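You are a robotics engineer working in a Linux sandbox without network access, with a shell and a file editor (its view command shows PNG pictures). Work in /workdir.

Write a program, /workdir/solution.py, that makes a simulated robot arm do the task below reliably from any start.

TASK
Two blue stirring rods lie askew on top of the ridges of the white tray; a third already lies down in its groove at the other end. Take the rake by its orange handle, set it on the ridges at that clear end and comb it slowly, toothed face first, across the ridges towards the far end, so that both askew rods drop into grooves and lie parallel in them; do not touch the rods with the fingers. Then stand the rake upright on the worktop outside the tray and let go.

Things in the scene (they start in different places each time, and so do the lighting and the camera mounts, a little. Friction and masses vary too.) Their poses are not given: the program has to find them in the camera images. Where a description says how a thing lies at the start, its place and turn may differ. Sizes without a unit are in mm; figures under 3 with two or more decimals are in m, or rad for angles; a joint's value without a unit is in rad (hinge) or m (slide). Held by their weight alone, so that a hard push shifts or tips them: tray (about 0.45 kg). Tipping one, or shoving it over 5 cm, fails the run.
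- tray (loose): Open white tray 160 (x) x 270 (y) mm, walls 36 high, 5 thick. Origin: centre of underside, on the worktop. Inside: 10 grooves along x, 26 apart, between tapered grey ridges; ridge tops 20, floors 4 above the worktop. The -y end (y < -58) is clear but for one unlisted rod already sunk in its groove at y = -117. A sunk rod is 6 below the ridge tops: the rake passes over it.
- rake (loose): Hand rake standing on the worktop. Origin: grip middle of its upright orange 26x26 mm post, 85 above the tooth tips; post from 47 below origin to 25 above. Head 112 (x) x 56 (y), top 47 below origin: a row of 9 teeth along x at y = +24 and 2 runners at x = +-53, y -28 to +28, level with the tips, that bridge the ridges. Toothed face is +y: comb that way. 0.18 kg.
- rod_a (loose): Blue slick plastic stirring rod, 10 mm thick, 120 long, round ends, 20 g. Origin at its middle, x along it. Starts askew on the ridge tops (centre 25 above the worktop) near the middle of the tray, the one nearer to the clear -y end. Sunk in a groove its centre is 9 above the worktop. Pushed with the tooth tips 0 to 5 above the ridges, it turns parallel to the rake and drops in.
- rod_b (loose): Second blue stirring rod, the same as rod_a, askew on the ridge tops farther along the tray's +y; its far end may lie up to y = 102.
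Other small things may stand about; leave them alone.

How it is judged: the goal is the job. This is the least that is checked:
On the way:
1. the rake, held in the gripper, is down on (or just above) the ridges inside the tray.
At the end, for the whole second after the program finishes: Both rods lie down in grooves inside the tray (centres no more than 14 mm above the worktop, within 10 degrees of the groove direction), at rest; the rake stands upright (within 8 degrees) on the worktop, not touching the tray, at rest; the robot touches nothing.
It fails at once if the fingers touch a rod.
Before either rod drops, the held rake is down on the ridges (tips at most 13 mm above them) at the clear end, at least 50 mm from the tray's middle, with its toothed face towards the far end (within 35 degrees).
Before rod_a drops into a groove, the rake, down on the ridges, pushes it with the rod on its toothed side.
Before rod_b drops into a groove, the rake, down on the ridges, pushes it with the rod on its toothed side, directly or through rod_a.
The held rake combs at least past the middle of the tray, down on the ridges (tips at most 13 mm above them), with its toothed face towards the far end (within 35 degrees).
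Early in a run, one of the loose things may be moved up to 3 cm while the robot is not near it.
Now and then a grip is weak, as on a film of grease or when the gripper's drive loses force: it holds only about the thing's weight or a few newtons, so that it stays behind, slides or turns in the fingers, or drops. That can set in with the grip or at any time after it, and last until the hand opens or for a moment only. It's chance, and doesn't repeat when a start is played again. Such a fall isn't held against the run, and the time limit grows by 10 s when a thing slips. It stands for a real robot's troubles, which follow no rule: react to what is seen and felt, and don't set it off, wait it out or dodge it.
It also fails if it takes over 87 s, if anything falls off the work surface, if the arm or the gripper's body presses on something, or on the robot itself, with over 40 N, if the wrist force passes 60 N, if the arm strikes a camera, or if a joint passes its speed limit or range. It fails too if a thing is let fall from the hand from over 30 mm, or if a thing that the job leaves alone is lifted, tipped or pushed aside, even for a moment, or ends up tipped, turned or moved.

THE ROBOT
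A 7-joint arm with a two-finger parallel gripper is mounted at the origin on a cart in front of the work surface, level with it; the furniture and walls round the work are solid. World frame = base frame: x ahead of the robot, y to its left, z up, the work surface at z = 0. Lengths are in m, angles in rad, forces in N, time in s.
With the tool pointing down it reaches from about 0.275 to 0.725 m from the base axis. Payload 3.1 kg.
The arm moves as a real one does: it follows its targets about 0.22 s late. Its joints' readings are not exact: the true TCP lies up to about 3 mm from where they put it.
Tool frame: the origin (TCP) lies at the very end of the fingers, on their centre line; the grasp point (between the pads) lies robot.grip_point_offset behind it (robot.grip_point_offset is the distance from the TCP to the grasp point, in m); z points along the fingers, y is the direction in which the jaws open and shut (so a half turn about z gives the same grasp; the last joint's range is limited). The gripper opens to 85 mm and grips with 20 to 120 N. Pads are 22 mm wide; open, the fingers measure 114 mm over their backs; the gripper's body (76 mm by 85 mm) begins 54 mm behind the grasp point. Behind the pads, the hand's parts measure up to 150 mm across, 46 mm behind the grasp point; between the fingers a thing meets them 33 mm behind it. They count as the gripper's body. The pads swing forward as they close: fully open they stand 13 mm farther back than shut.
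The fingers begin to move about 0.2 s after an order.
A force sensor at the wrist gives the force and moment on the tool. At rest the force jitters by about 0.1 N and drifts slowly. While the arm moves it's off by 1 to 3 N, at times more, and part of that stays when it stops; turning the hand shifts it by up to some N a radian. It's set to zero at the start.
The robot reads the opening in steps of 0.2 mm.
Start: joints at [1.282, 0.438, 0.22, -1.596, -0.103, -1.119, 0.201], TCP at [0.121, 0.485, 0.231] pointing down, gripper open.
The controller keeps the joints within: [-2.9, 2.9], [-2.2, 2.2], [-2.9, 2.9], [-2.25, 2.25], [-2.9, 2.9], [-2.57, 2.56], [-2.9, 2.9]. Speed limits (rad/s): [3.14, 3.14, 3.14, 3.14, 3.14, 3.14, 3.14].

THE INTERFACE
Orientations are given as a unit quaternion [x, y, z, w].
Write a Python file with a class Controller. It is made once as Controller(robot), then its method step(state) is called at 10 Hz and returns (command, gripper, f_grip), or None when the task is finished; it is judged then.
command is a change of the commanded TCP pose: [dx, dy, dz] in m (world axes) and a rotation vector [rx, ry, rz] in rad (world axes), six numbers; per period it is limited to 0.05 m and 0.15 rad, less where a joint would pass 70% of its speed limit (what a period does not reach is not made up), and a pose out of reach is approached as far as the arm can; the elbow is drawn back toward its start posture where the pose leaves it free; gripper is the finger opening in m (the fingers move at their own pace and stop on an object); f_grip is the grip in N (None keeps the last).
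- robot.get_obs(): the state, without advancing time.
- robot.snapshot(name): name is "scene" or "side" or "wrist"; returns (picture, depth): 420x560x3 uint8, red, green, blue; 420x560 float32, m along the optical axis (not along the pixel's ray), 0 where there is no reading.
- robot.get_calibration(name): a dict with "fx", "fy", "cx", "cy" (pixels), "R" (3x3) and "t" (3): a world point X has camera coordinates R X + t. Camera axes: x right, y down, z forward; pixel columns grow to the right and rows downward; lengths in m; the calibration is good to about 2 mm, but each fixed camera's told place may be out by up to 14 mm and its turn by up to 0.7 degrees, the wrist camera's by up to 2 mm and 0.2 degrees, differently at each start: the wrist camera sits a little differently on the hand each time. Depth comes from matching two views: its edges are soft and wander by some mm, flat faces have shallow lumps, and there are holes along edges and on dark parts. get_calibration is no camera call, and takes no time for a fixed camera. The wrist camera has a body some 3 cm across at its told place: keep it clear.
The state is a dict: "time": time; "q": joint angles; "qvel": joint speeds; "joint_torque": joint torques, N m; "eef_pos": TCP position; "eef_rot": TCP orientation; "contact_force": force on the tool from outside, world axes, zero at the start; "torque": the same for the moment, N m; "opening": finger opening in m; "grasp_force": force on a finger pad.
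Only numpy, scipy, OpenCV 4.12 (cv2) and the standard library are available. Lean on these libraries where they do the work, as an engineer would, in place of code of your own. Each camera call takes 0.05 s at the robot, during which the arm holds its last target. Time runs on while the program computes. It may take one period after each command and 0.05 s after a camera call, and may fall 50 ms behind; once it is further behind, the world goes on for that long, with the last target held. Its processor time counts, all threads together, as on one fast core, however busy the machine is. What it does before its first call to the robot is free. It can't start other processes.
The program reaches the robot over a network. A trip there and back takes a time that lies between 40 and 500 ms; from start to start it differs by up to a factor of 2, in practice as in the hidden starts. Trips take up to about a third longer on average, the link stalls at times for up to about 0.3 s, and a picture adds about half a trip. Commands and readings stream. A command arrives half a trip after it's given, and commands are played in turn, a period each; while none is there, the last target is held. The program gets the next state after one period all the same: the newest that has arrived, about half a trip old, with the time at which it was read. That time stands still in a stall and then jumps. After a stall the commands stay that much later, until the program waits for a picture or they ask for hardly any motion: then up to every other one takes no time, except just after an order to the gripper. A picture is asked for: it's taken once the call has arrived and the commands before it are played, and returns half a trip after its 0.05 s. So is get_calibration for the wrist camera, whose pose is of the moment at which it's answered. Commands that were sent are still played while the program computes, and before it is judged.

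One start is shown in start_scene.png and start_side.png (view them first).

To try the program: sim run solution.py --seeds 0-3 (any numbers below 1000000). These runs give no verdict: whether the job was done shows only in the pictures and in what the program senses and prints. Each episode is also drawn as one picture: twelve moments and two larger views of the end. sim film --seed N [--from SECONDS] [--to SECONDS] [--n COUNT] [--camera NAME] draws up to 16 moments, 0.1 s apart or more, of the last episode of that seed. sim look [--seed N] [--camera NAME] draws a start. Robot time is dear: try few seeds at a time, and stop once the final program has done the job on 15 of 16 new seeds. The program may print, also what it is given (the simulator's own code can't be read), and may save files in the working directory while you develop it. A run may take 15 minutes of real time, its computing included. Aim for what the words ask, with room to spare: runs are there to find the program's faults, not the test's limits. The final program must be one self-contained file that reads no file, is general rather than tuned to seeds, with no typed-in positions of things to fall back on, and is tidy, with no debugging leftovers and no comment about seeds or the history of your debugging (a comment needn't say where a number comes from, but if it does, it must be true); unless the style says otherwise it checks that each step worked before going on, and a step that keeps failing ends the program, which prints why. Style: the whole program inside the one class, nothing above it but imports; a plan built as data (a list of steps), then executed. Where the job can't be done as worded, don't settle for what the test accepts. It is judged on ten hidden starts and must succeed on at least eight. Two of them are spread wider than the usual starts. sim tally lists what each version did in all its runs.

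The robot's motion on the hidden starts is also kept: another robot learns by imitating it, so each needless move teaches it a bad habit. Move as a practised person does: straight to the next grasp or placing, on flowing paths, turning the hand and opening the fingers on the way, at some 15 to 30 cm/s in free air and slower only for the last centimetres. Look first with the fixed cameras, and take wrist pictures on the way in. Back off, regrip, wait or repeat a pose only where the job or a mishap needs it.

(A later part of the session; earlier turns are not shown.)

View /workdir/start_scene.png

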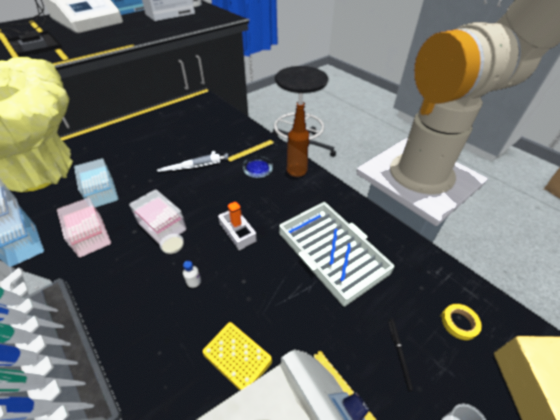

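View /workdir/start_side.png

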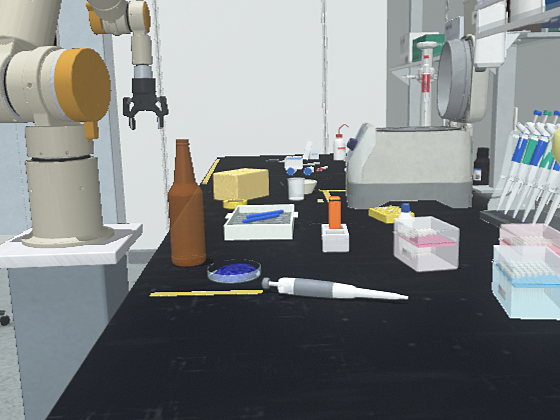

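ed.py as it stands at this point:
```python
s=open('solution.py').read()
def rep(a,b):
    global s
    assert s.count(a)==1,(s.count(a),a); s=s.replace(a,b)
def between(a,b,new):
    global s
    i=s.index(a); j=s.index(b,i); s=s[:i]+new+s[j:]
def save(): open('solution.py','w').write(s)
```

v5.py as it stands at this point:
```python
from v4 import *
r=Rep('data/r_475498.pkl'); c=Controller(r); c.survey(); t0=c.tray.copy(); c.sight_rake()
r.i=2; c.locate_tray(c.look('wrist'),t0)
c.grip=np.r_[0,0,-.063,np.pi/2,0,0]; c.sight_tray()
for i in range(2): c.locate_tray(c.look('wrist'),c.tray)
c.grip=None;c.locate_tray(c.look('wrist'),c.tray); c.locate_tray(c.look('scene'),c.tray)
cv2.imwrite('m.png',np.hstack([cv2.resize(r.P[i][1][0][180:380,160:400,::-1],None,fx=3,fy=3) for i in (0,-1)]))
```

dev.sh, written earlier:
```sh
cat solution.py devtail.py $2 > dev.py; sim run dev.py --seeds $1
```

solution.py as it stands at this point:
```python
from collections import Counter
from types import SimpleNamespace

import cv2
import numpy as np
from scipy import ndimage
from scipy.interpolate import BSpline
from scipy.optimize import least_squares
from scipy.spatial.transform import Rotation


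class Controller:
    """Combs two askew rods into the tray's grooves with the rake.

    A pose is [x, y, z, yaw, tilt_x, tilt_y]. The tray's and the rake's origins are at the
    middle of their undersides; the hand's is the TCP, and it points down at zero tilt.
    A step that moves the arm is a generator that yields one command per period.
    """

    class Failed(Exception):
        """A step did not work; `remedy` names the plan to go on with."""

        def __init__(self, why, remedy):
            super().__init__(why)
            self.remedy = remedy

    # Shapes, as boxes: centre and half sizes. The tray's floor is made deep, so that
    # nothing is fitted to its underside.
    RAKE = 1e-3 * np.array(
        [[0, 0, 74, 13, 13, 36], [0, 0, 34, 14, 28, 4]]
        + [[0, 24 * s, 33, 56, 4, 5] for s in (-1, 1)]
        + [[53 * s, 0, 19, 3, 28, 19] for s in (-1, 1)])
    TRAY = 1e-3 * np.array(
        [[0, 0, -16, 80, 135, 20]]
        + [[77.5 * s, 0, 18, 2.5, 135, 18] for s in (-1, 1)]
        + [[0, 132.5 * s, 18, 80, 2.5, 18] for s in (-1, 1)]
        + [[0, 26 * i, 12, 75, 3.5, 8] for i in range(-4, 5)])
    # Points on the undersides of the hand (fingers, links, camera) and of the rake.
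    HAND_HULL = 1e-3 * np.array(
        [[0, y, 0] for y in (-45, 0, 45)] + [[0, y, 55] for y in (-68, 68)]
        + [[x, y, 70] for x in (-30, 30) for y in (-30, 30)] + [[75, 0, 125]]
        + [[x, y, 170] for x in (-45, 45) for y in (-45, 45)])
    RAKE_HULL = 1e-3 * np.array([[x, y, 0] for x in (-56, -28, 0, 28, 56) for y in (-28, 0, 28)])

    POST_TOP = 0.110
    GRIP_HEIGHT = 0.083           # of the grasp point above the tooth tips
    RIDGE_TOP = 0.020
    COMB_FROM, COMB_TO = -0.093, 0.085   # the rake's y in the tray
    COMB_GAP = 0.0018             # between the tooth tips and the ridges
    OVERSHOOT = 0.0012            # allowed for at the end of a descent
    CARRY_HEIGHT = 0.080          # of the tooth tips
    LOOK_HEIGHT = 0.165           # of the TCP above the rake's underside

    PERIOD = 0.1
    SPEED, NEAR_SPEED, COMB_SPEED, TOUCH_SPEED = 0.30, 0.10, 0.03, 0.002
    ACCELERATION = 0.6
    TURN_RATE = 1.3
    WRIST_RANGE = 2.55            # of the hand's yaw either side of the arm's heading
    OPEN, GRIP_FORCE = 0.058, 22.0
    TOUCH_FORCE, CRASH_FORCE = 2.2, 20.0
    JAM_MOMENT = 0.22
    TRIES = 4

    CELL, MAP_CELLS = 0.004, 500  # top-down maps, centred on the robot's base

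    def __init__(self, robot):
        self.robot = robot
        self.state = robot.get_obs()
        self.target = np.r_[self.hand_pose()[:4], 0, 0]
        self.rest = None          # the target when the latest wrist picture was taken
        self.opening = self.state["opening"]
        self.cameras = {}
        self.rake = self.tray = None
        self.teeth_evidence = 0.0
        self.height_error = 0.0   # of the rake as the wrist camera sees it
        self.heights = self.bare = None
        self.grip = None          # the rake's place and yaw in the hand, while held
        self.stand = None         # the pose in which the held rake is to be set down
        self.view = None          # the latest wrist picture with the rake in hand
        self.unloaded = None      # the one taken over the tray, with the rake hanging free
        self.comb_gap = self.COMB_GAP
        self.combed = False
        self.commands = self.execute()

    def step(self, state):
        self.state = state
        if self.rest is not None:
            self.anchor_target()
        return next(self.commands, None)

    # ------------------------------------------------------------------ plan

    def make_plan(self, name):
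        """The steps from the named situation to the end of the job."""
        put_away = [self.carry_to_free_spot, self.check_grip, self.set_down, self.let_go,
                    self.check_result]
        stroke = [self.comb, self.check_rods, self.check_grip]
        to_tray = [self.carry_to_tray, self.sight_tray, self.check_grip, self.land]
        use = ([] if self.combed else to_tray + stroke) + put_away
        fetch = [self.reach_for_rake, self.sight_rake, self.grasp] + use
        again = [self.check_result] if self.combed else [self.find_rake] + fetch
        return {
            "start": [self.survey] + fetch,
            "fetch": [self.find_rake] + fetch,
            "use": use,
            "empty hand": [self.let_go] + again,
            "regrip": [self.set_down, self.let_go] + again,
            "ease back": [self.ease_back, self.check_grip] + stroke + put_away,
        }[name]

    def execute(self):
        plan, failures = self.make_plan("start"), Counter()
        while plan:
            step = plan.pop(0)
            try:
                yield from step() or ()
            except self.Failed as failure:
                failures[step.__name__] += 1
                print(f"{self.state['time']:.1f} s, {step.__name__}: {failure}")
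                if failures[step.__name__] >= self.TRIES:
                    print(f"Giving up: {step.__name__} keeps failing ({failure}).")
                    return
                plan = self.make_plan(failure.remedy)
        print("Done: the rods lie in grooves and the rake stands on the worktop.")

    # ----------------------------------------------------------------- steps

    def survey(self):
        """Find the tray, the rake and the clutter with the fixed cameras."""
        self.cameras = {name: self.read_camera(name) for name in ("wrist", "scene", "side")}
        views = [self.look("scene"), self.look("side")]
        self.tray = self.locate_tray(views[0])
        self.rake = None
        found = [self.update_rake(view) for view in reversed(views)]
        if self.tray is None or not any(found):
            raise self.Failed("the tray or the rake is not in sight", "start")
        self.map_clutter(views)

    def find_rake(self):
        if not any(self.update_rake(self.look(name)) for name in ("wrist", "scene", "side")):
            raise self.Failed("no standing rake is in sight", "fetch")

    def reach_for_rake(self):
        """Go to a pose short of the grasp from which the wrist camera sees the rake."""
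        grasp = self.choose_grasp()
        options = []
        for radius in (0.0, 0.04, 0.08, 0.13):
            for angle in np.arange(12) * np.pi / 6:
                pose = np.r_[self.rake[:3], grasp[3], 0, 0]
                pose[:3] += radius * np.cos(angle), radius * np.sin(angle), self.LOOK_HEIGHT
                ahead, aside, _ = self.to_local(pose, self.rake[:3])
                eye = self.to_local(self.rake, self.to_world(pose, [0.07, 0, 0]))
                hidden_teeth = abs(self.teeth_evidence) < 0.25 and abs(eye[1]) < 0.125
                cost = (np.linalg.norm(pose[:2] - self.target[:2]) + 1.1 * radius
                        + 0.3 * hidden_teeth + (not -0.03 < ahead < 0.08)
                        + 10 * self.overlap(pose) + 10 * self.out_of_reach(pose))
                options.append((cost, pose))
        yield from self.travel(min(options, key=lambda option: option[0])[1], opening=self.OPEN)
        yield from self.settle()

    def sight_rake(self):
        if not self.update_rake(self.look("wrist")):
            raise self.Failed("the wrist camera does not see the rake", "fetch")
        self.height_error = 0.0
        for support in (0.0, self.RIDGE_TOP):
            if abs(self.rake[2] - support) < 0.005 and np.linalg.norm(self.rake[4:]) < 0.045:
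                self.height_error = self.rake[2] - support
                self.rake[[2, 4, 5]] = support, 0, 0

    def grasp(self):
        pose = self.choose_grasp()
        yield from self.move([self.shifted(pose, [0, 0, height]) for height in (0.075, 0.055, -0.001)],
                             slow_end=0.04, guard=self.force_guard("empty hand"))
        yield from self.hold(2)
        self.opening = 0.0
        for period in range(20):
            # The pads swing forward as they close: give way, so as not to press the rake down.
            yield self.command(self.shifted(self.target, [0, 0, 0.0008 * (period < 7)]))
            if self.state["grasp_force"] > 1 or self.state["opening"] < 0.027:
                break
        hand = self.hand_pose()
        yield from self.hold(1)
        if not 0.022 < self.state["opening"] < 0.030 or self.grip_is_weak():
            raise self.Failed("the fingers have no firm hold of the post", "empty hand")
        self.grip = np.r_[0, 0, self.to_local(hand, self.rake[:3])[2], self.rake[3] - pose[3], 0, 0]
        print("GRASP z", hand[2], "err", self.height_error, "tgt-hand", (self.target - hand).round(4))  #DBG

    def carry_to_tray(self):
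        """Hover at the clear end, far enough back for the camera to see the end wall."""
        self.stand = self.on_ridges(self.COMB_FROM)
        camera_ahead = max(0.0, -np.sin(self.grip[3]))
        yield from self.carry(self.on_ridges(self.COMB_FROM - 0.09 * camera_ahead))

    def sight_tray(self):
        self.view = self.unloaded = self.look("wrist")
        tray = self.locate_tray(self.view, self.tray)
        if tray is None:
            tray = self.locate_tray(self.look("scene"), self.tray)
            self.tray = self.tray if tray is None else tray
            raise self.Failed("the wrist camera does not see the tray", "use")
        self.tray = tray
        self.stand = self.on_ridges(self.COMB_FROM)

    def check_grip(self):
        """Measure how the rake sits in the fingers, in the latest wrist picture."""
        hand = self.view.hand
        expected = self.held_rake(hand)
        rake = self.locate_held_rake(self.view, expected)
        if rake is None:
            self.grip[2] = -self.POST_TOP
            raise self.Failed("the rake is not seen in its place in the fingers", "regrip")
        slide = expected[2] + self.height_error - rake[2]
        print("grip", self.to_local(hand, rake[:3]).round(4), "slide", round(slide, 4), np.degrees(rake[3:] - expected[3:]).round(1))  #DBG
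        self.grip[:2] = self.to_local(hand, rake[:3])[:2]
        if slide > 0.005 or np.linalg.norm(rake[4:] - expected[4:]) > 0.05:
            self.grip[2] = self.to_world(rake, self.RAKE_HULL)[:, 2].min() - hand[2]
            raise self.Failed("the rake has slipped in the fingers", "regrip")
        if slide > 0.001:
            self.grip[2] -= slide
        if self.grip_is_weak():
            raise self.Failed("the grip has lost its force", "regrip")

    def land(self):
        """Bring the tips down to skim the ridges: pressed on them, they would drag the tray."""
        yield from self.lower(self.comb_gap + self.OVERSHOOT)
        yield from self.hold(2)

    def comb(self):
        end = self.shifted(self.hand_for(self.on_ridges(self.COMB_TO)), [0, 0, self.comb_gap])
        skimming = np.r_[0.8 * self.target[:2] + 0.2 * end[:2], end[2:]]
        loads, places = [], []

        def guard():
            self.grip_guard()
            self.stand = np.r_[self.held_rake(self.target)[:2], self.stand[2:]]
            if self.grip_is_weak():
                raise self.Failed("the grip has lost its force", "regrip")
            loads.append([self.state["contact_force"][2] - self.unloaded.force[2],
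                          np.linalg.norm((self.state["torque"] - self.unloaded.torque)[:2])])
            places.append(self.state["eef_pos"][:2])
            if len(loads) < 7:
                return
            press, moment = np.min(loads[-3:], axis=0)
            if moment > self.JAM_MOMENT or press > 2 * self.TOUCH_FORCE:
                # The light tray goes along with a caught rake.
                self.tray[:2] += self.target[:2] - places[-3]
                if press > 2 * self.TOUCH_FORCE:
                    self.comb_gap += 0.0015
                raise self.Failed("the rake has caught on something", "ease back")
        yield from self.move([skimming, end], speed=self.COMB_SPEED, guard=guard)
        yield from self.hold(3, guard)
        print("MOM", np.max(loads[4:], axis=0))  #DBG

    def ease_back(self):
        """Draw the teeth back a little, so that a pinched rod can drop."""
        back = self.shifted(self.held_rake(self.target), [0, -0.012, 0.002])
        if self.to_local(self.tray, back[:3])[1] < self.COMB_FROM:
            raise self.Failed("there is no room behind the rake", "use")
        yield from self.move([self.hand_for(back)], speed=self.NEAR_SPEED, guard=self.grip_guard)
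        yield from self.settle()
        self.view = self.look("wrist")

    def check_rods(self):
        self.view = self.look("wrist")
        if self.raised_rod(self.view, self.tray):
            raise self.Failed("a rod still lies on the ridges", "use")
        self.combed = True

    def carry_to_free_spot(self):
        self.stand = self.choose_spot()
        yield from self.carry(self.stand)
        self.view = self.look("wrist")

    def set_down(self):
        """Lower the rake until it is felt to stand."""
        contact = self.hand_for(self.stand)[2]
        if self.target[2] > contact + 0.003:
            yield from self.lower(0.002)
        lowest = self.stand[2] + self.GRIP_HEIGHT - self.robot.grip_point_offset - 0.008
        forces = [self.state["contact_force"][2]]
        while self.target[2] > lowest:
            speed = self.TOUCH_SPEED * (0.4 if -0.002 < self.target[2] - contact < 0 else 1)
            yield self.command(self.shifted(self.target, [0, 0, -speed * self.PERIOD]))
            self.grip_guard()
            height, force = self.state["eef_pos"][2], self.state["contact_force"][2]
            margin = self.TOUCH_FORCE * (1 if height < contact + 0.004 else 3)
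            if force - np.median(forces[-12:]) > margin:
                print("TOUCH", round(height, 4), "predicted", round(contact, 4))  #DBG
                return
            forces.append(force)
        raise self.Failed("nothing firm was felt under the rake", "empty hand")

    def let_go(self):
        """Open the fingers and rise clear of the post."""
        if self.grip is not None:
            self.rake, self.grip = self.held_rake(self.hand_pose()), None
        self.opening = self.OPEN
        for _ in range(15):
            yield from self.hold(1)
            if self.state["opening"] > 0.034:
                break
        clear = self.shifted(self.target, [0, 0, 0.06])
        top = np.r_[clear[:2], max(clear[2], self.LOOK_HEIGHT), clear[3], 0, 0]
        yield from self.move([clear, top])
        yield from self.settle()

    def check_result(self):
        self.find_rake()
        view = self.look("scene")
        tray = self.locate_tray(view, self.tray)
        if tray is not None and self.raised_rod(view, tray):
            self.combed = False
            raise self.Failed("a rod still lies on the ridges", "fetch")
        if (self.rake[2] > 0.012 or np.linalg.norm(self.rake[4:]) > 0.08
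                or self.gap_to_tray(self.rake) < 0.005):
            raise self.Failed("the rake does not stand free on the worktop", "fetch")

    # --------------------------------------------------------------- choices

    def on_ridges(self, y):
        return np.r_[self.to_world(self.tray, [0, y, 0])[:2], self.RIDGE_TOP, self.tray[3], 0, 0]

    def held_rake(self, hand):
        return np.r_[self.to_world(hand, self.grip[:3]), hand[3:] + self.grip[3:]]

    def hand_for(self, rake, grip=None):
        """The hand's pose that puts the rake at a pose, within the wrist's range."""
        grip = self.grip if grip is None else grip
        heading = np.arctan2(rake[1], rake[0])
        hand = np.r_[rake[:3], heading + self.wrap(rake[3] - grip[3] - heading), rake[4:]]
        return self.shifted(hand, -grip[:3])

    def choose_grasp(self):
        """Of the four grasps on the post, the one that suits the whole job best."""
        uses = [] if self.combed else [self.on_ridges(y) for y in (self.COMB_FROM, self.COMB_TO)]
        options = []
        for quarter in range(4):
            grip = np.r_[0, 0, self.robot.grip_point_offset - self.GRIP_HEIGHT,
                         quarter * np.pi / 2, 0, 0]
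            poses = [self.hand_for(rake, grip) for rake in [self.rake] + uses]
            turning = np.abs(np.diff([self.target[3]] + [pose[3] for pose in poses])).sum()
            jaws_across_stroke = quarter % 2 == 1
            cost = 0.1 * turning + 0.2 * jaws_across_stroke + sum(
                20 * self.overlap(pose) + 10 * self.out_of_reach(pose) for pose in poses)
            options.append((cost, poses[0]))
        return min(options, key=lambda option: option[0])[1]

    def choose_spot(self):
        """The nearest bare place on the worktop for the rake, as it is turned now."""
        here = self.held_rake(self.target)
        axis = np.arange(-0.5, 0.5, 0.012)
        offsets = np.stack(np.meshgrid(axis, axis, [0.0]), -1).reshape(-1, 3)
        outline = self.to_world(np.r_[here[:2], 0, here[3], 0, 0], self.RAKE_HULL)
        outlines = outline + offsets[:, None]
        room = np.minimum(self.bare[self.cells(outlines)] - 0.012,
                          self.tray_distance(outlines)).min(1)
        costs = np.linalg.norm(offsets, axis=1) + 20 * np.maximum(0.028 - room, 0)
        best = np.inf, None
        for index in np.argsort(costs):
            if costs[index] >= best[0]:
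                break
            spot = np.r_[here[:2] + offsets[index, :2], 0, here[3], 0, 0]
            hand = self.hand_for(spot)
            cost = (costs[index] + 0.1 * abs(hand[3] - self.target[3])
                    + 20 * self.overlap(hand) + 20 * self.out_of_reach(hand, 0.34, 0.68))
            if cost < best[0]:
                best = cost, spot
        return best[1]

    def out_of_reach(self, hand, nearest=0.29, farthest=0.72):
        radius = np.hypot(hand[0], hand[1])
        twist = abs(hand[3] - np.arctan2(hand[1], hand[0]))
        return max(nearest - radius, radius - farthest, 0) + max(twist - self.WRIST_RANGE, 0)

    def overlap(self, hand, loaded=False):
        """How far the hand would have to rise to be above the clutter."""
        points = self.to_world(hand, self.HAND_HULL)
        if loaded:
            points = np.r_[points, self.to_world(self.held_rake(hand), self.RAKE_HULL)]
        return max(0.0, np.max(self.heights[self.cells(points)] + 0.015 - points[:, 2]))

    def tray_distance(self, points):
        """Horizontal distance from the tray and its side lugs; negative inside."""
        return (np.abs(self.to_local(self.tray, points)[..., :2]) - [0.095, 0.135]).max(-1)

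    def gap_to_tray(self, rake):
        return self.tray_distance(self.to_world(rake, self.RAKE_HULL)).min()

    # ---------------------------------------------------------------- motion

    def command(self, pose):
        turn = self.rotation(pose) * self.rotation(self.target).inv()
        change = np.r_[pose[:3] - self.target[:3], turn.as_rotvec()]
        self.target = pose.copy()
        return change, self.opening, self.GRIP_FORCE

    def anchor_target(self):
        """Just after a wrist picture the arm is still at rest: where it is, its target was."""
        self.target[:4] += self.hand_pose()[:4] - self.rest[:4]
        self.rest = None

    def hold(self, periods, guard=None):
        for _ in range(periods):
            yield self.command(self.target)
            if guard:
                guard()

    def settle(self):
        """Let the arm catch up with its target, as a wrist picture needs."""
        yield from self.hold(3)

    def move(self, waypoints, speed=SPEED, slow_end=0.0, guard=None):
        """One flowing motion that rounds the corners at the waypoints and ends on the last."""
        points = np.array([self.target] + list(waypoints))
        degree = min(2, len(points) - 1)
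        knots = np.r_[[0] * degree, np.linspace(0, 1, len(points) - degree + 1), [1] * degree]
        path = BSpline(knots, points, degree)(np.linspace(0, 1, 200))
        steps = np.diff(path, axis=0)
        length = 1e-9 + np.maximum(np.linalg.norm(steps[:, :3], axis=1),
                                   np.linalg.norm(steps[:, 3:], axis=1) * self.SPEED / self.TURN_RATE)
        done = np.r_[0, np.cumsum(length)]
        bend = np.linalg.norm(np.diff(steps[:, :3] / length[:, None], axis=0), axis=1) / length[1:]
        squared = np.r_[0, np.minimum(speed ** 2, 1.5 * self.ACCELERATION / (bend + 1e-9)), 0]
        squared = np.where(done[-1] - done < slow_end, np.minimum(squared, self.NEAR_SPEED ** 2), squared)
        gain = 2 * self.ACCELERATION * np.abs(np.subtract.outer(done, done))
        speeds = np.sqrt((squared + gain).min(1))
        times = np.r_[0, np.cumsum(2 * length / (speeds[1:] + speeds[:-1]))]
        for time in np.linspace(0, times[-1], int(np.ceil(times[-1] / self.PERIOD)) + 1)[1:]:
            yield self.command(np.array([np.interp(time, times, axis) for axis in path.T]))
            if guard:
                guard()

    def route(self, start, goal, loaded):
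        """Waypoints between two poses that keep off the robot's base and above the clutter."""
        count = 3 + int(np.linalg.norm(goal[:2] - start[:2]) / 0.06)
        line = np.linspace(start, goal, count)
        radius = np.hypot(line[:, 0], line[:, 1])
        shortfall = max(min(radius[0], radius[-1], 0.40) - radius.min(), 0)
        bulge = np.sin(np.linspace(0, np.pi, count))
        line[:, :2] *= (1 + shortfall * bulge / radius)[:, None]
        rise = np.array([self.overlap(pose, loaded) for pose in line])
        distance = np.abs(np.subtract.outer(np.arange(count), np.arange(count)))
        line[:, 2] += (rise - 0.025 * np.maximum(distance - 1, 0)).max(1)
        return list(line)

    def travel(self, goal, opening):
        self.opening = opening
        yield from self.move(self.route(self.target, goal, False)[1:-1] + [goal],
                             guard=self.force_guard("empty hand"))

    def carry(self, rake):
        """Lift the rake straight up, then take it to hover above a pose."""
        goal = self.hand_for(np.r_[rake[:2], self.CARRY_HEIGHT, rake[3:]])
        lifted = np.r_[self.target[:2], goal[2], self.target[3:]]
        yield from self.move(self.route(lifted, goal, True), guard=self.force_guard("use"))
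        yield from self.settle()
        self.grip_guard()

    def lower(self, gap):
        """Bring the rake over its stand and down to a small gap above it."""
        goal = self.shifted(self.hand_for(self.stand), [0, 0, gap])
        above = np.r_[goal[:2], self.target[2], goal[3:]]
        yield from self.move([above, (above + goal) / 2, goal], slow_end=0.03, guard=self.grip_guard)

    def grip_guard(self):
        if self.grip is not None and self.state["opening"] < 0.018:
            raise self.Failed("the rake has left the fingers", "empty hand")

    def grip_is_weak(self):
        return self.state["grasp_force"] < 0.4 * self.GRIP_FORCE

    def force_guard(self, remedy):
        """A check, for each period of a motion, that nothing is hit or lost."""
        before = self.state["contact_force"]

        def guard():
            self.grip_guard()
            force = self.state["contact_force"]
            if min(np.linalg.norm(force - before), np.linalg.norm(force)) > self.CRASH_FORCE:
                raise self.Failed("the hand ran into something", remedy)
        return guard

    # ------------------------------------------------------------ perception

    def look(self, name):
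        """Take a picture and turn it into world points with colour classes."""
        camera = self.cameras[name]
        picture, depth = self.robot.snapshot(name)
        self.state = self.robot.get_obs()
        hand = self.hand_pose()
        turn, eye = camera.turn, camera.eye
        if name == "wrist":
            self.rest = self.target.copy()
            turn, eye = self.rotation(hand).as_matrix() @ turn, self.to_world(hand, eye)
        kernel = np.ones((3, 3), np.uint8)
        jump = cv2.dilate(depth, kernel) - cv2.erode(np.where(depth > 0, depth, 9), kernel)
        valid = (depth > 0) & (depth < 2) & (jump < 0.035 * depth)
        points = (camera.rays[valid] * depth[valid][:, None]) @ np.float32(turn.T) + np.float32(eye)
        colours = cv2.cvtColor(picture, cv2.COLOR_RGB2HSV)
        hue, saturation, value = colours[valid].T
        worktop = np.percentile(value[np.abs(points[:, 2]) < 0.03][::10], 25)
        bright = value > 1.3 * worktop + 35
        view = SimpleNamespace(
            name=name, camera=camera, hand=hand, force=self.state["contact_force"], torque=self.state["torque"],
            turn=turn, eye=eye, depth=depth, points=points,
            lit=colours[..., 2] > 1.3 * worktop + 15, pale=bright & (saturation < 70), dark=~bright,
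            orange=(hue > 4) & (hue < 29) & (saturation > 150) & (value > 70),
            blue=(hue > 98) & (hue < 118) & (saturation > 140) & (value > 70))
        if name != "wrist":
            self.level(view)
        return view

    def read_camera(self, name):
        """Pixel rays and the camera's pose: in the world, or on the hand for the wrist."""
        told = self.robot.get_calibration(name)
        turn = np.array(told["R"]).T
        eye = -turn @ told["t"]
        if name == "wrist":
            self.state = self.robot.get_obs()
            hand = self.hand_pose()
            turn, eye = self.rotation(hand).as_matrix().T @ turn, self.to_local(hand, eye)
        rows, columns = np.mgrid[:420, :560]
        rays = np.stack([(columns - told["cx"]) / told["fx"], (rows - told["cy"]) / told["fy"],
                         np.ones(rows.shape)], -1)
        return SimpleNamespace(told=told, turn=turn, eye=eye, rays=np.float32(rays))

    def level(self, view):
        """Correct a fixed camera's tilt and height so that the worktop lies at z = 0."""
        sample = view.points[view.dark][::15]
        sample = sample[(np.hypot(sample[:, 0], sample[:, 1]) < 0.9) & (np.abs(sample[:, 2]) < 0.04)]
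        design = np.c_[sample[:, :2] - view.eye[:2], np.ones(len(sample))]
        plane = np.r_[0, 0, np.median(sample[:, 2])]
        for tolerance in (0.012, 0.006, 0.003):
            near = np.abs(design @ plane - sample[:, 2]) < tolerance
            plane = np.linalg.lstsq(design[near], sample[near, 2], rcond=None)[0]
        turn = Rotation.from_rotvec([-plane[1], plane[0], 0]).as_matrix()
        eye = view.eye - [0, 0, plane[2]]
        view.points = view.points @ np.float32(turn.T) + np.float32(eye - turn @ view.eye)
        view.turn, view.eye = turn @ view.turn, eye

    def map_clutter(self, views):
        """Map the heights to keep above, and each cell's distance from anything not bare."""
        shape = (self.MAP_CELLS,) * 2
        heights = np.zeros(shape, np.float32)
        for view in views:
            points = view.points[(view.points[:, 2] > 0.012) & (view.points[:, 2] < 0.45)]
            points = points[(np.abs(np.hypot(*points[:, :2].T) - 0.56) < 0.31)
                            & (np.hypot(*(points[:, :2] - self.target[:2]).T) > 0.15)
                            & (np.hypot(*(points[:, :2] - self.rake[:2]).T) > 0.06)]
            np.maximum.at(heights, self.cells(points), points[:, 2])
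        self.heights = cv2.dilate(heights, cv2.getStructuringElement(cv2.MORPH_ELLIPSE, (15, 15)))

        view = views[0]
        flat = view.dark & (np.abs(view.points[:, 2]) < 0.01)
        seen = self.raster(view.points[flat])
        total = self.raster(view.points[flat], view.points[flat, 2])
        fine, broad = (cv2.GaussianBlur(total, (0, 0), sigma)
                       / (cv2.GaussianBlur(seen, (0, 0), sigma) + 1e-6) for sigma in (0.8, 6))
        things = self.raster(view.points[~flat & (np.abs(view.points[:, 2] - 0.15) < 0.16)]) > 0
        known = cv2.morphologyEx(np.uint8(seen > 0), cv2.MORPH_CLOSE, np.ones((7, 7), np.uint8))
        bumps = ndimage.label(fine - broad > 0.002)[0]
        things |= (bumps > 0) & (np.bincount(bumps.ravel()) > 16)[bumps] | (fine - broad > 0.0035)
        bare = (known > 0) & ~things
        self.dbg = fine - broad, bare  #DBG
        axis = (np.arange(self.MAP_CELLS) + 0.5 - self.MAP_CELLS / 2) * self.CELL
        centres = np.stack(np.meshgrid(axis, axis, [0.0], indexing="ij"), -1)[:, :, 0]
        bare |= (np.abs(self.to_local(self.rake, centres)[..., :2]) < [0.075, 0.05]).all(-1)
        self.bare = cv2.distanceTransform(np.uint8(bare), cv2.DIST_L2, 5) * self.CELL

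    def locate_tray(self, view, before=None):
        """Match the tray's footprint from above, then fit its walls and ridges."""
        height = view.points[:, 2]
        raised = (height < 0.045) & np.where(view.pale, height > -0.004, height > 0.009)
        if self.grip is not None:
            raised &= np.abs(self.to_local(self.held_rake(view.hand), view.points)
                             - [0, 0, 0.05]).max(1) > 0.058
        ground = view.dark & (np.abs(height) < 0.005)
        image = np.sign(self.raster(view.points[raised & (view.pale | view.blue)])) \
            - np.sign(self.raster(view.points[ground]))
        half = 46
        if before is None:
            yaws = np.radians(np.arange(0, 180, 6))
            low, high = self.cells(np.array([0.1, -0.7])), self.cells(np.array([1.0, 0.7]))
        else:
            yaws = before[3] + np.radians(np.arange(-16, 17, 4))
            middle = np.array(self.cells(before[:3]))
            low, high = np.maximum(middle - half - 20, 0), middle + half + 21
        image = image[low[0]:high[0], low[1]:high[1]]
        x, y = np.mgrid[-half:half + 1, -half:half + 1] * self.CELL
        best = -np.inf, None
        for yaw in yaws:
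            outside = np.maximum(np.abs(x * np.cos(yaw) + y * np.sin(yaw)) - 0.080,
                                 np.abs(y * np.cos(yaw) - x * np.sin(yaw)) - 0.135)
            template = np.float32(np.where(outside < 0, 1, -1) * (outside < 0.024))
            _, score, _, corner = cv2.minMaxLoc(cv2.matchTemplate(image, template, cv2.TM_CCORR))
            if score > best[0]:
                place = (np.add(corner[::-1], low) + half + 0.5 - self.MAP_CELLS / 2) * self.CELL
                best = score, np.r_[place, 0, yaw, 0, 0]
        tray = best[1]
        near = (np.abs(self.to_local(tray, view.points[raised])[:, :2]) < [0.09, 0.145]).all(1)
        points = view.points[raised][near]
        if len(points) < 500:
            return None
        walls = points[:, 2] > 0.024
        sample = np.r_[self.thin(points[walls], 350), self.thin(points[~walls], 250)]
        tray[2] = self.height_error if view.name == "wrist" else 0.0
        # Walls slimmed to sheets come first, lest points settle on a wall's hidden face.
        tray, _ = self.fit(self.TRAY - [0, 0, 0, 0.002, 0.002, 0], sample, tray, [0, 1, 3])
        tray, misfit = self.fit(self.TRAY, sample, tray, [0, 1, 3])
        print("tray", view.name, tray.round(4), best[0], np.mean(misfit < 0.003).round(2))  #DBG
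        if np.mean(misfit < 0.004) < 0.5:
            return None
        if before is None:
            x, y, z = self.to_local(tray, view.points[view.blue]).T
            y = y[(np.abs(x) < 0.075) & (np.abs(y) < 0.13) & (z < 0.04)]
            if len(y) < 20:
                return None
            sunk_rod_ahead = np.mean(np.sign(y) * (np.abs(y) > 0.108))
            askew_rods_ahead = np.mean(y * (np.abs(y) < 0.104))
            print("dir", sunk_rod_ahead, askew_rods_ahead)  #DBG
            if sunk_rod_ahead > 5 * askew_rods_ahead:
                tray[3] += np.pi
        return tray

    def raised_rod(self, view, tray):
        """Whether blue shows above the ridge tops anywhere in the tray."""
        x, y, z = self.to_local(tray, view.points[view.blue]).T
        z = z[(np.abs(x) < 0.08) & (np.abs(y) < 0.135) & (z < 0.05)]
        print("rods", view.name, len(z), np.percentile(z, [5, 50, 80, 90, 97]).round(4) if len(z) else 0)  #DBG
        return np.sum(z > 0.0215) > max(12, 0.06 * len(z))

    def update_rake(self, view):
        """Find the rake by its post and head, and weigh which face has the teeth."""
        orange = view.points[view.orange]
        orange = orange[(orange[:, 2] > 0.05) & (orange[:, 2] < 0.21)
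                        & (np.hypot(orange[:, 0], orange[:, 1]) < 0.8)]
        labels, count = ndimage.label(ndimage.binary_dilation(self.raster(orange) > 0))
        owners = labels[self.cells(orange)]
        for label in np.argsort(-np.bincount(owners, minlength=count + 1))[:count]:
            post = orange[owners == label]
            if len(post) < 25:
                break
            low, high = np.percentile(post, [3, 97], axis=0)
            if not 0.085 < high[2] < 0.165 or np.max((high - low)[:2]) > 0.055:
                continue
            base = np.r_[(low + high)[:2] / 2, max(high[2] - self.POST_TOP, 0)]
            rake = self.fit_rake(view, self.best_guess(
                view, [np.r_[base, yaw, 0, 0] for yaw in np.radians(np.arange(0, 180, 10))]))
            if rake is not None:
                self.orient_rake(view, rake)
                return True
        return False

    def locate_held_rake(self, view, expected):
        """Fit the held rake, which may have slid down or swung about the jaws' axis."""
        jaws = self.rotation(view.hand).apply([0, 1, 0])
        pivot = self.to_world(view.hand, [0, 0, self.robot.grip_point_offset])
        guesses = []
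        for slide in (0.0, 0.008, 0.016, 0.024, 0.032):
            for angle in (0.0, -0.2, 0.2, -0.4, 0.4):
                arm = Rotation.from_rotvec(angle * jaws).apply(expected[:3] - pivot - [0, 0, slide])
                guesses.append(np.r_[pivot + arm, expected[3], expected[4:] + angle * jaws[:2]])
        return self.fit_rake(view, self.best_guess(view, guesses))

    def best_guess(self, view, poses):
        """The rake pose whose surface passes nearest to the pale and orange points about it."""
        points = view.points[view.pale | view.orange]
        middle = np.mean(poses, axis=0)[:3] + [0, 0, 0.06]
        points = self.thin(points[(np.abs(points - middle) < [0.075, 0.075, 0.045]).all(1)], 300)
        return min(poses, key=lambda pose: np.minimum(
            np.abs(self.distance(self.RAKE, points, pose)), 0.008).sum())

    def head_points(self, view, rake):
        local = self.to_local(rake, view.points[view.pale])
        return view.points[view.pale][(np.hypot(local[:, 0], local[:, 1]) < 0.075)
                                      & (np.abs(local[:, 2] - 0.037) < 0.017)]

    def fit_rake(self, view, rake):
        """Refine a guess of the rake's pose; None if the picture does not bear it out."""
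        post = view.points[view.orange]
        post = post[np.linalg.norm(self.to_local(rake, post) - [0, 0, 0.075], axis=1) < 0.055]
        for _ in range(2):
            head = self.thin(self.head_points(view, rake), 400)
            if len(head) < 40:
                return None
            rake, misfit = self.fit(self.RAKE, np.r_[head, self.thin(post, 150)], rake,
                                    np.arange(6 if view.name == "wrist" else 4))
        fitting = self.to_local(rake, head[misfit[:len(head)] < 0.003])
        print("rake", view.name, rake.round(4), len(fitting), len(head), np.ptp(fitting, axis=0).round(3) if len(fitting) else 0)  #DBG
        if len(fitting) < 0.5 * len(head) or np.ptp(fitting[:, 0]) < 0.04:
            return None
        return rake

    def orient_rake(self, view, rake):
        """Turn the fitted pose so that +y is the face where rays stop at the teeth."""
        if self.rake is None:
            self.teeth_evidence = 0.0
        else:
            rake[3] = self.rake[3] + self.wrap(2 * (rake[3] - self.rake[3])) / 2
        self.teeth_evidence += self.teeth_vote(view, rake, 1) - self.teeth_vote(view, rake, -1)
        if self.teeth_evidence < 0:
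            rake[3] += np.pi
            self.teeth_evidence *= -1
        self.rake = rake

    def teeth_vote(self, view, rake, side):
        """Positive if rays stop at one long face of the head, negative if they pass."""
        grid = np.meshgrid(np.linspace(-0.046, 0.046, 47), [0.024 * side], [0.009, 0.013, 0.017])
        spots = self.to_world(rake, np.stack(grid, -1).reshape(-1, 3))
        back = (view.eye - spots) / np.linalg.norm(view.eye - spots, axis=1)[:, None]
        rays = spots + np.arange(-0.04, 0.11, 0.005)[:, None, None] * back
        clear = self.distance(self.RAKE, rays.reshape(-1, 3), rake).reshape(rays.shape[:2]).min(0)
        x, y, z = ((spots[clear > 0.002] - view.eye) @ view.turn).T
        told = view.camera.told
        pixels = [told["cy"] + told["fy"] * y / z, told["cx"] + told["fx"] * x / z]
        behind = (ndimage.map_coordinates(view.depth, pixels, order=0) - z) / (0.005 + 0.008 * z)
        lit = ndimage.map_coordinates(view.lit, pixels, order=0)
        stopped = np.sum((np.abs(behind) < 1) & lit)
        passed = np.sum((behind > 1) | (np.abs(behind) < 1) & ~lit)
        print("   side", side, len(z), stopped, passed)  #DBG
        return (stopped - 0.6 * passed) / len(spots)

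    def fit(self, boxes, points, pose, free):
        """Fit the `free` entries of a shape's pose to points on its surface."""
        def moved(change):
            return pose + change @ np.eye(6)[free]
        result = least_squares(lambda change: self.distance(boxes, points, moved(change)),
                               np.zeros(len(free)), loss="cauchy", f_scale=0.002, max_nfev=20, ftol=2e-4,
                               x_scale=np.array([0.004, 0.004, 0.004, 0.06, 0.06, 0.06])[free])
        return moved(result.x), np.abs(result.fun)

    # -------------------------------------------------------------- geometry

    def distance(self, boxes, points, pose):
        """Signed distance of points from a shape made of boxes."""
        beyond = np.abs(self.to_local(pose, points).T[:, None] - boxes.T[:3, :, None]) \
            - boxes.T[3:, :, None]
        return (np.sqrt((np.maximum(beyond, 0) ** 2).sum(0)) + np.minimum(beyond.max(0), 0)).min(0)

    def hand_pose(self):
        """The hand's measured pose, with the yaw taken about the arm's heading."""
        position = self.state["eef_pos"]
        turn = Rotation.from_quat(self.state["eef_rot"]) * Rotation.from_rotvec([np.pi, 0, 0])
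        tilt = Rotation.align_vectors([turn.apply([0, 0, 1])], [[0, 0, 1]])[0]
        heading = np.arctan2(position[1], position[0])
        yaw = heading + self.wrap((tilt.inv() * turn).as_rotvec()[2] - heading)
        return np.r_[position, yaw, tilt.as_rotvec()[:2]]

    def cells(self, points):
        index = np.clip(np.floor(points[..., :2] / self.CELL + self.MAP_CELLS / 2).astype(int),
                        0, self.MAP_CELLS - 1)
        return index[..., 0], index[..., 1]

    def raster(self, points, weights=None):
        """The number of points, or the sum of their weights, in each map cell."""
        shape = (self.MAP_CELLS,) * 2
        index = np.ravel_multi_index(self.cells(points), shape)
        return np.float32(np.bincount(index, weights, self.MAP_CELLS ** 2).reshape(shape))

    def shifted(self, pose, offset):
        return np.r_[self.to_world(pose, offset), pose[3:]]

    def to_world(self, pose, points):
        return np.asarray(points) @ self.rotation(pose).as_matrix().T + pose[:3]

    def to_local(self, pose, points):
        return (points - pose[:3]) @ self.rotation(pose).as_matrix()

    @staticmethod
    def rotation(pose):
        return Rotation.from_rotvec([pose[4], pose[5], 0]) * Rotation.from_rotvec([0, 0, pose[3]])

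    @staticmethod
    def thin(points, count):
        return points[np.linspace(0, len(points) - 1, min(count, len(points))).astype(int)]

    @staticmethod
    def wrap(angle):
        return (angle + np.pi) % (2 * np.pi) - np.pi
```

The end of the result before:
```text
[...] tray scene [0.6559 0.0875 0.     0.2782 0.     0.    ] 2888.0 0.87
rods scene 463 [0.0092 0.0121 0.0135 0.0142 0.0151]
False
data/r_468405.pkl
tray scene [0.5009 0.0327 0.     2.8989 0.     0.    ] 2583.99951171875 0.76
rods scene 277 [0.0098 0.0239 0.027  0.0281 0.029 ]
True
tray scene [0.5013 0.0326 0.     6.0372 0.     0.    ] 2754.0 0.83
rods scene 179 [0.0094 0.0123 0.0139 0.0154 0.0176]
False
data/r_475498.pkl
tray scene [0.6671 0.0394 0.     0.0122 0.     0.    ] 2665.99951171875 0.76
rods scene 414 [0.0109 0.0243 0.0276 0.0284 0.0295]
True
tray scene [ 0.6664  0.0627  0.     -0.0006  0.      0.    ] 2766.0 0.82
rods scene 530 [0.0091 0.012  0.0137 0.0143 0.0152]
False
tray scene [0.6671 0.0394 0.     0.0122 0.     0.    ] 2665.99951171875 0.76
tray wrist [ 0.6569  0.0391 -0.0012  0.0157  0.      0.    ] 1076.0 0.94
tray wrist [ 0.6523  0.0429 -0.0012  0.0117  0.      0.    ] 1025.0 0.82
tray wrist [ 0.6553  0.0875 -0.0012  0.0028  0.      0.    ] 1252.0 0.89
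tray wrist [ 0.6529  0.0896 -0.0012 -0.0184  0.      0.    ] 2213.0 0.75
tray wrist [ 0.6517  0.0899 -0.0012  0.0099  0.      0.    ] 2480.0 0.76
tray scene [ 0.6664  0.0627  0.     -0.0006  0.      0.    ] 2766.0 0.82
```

```bash
cd /workdir; python3 - <<'E'
from ed import *
rep('''        camera_ahead = max(0.0, -np.sin(self.grip[3]))
        yield from self.carry(self.on_ridges(self.COMB_FROM - 0.09 * camera_ahead))
''','''        shift = np.interp(-np.sin(self.grip[3]), [-1, 0, 1], [0.015, 0, -0.09])
        yield from self.carry(self.on_ridges(self.COMB_FROM + shift))
''')
rep("Hover at the clear end, far enough back for the camera to see the end wall.","Hover at the clear end, shifted so that the camera can see the end wall.")
rep('''        if np.mean(misfit < 0.004) < 0.5:
''','''        # Without an end wall in sight, the match may be out by a whole groove.
        x, y, _ = np.abs(self.to_local(tray, points[walls])).T
        print("  end", np.sum((x < 0.07) & (np.abs(y - 0.1325) < 0.006)))  #DBG
        if np.mean(misfit < 0.004) < 0.5 or np.sum((x < 0.07) & (np.abs(y - 0.1325) < 0.006)) < 60:
''')
save()
E
python3 v5.py 2>&1| grep -E "tray|end"; sh dev.sh 5,7-11 | grep -vE "  side|^    rake|dir |>"
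```

```text
tray scene [0.6671 0.0394 0.     0.0122 0.     0.    ] 2665.99951171875 0.76
  end 353
tray wrist [ 0.6569  0.0391 -0.0012  0.0157  0.      0.    ] 1076.0 0.94
  end 748
tray wrist [ 0.6523  0.0429 -0.0012  0.0117  0.      0.    ] 1025.0 0.82
  end 616
tray wrist [ 0.6553  0.0875 -0.0012  0.0028  0.      0.    ] 1252.0 0.89
  end 2
tray wrist [ 0.6529  0.0896 -0.0012 -0.0184  0.      0.    ] 2213.0 0.75
  end 0
tray wrist [ 0.6517  0.0899 -0.0012  0.0099  0.      0.    ] 2480.0 0.76
  end 0
tray scene [ 0.6664  0.0627  0.     -0.0006  0.      0.    ] 2766.0 0.82
  end 280
seed 5: ran (28.4 s, 0.57 s of it while the program computed)
  peaks (forces smoothed over 0.04 s; joint_speed as a share of its limit): {'wrist_N': 11.93, 'joint_speed': 0.43}
  printed:
    tray scene [0.6671 0.0394 0.     0.0122 0.     0.    ] 2665.99951171875 0.76
      end 353
    GRASP z 0.0631215163979977 err -0.0012179470990937847 tgt-hand [-0.      0.0006  0.005   0.0019 -0.0003 -0.0008]
    tray wrist [ 0.6521  0.0432 -0.0012  0.0142  0.      0.    ] 1126.0 0.8
      end 607
    grip [-0.0004 -0.0009 -0.0642] slide -0.0001 [ 0.1 -0.7  0.1]
    17.7 s, comb: the rake has caught on something
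    grip [-0.0004 -0.0005 -0.0643] slide -0.0001 [-0.1 -0.6 -0. ]
    MOM [0.6439 0.1193]
    rods wrist 2656 [0.0088 0.0132 0.0139 0.0143 0.0147]
    grip [-0.0002 -0.001  -0.0643] slide -0.0 [-0.1 -0.7 -0. ]
    grip [-0.0002 -0.0007 -0.0641] slide -0.0002 [-0.4 -0.8  0. ]
    TOUCH 0.0633 predicted 0.0631
    tray scene [0.6681 0.0579 0.     0.0102 0.     0.    ] 2782.0 0.84
      end 306
    rods scene 516 [0.0096 0.0124 0.0139 0.0147 0.0156]
    Done: the rods lie in grooves and the rake stands on the worktop.
    /workdir/data/r_475498.pkl
seed 7: ran (25.38 s, 0.67 s of it while the program computed)
  peaks (forces smoothed over 0.04 s; joint_speed as a share of its limit): {'wrist_N': 6.08, 'joint_speed': 0.27}
  printed:
    tray scene [0.4912 0.0895 0.     0.0123 0.     0.    ] 2742.99951171875 0.78
      end 252
    GRASP z 0.06270649980257878 err 0.000281167124986647 tgt-hand [-0.0001  0.0002  0.0054  0.0006 -0.0006 -0.0014]
    tray wrist [0.4959 0.0855 0.0003 0.0119 0.     0.    ] 1915.0 0.78
      end 2487
    grip [-0.0008 -0.0022 -0.0618] slide -0.0006 [1.6 0.2 0.6]
    MOM [0.6488 0.0778]
    rods wrist 4185 [0.0098 0.0129 0.0138 0.0142 0.0147]
    grip [-0.001  -0.0006 -0.0619] slide -0.0005 [-0.9 -0.5  0.6]
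    grip [-0.0007 -0.0008 -0.0621] slide -0.0003 [-0.3 -0.1  0.5]
    TOUCH 0.0626 predicted 0.0627
    tray scene [0.4913 0.0891 0.     0.0056 0.     0.    ] 2675.0 0.83
      end 217
    rods scene 233 [0.0099 0.0131 0.0152 0.0161 0.0177]
    Done: the rods lie in grooves and the rake stands on the worktop.
    /workdir/data/r_465605.pkl
seed 8: ran (26.57 s, 0.63 s of it while the program computed)
  peaks (forces smoothed over 0.04 s; joint_speed as a share of its limit): {'wrist_N': 7.66, 'joint_speed': 0.24}
  printed:
    tray scene [0.5448 0.0401 0.     2.9093 0.     0.    ] 2767.99951171875 0.77
      end 309
    GRASP z 0.06362656943664198 err -1.408418440420818e-05 tgt-hand [ 0.0019 -0.0003  0.0053  0.0006 -0.0014 -0.0031]
    tray wrist [ 0.5399  0.0393 -0.      6.0598  0.      0.    ] 2203.0 0.78
      end 2224
    grip [ 0.0005 -0.0002 -0.0621] slide -0.0016 [-0.9 -0.1  0.3]
    MOM [0.72   0.0428]
    rods wrist 3489 [0.0116 0.0138 0.0146 0.015  0.0155]
    grip [ 0.0004 -0.0004 -0.0621] slide -0.0016 [-1.7 -0.8  0.4]
    grip [ 0.0007 -0.0006 -0.0621] slide -0.0016 [-0.8 -0.3  0.2]
    TOUCH 0.0633 predicted 0.0636
    tray scene [0.5449 0.0407 0.     6.0567 0.     0.    ] 2788.0 0.85
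      end 319
    rods scene 147 [0.0094 0.0132 0.0151 0.0161 0.0172]
    Done: the rods lie in grooves and the rake stands on the worktop.
    /workdir/data/r_493081.pkl
seed 9: ran (26.82 s, 0.57 s of it while the program computed)
  peaks (forces smoothed over 0.04 s; joint_speed as a share of its limit): {'wrist_N': 7.38, 'joint_speed': 0.41}
  printed:
    tray scene [0.5491 0.0043 0.     0.1811 0.     0.    ] 2702.0 0.76
      end 266
    GRASP z 0.0641851435306449 err -0.000596685278545899 tgt-hand [-0.0002  0.0004  0.0047 -0.0005  0.0015 -0.0003]
    tray wrist [ 0.5594  0.0082 -0.0006  0.1724  0.      0.    ] 2256.0 0.72
      end 1852
    grip [ 0.0002 -0.001  -0.066 ] slide 0.0012 [-1.7 -0.6  1.3]
    12.1 s, comb: the rake has caught on something
    12.1 s, ease_back: there is no room behind the rake
    tray wrist [ 0.561   0.0044 -0.0006  0.1787  0.      0.    ] 2298.0 0.79
      end 3011
    grip [-0.     -0.0028 -0.0659] slide -0.0001 [ 0.8 -0.5  1.4]
    20.9 s, comb: the rake has caught on something
    grip [ 0.0003 -0.0021 -0.0661] slide 0.0 [-0.  -0.1  1.4]
    23.2 s, comb: the rake has caught on something
    grip [ 0.0004 -0.003  -0.0661] slide 0.0001 [ 1.2 -0.1  1.2]
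    25.3 s, comb: the rake has caught on something
    Giving up: comb keeps failing (the rake has caught on something).
    /workdir/data/r_453507.pkl
seed 10: ran (45.23 s, 0.95 s of it while the program computed)
  peaks (forces smoothed over 0.04 s; joint_speed as a share of its limit): {'wrist_N': 39.38, 'joint_speed': 0.46}
  printed:
    tray scene [0.622  0.0466 0.     2.932  0.     0.    ] 2784.99951171875 0.78
      end 341
    GRASP z 0.06315676037983153 err -0.0016578303367430684 tgt-hand [ 0.0002 -0.0001  0.0057  0.     -0.0005 -0.0025]
    tray wrist [ 0.6272  0.0441 -0.0017  6.0853  0.      0.    ] 2178.0 0.78
      end 2411
    grip [ 0.0112  0.0009 -0.0648] slide -0.0001 [ 0.9 -0.1 -1.1]
    11.6 s, comb: the rake has caught on something
    11.6 s, ease_back: there is no room behind the rake
    tray wrist [ 0.6227  0.0506 -0.0017  6.0645  0.      0.    ] 2311.0 0.8
      end 2800
    grip [-0.0023  0.0004 -0.0657] slide 0.0009 [-3.   1.6  7.5]
    13.0 s, check_grip: the rake has slipped in the fingers
    TOUCH 0.0879 predicted 0.0932
    GRASP z 0.09068485998486225 err 0.0 tgt-hand [0.0005 0.0012 0.0041 0.0024 0.     0.0008]
    tray wrist [0.6276 0.0506 0.     6.0585 0.     0.    ] 2108.0 0.78
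      end 2033
    grip [-0.0008  0.0011 -0.0639] slide -0.0009 [-0.   0.5  0.7]
    MOM [0.6462 0.1227]
    rods wrist 2583 [0.0086 0.0107 0.0116 0.012  0.0127]
    grip [-0.0007 -0.0001 -0.0641] slide -0.0007 [0.1 0.3 0.8]
    grip [-0.0007  0.0001 -0.064 ] slide -0.0008 [0.1 0.4 0.7]
    TOUCH 0.0631 predicted 0.0648
    tray scene [0.6215 0.0533 0.     6.0527 0.     0.    ] 2799.0 0.86
      end 366
    rods scene 265 [0.0094 0.0122 0.0138 0.0143 0.0155]
    Done: the rods lie in grooves and the rake stands on the worktop.
    /workdir/data/r_468449.pkl
seed 11: ran (27.97 s, 0.65 s of it while the program computed)
  peaks (forces smoothed over 0.04 s; joint_speed as a share of its limit): {'wrist_N': 8.38, 'joint_speed': 0.44}
  printed:
    tray scene [0.5184 0.0101 0.     2.8676 0.     0.    ] 2601.99951171875 0.76
      end 302
    GRASP z 0.06316261676155235 err -0.0015065820601626357 tgt-hand [ 0.0002 -0.0001  0.0057  0.0002 -0.0014 -0.0011]
    tray wrist [ 0.5185  0.0221 -0.0015  6.0241  0.      0.    ] 1170.0 0.86
      end 686
    grip [ 0.0006 -0.0012 -0.0644] slide -0.0002 [-0.3 -0.9  0.5]
    MOM [3.3957 0.4255]
    rods wrist 2080 [0.0099 0.0132 0.014  0.0144 0.0148]
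    grip [ 0.0005 -0.001  -0.0644] slide -0.0003 [ 0.6 -0.8  0.1]
    grip [ 0.0006 -0.0008 -0.0643] slide -0.0004 [ 0.3 -0.9  0.4]
    TOUCH 0.0633 predicted 0.0632
    tray scene [0.5182 0.0101 0.     6.0097 0.     0.    ] 2667.0 0.84
      end 294
    rods scene 197 [0.0095 0.0136 0.016  0.0171 0.0187]
    Done: the rods lie in grooves and the rake stands on the worktop.
    /workdir/data/r_443768.pkl
seed 5 drawn, picture: /workdir/pics/film_23_5.png
seed 7 drawn, picture: /workdir/pics/film_23_7.png
seed 8 drawn, picture: /workdir/pics/film_23_8.png
seed 9 drawn, picture: /workdir/pics/film_23_9.png
seed 10 drawn, picture: /workdir/pics/film_23_10.png
seed 11 drawn, picture: /workdir/pics/film_23_11.png
6 run
```

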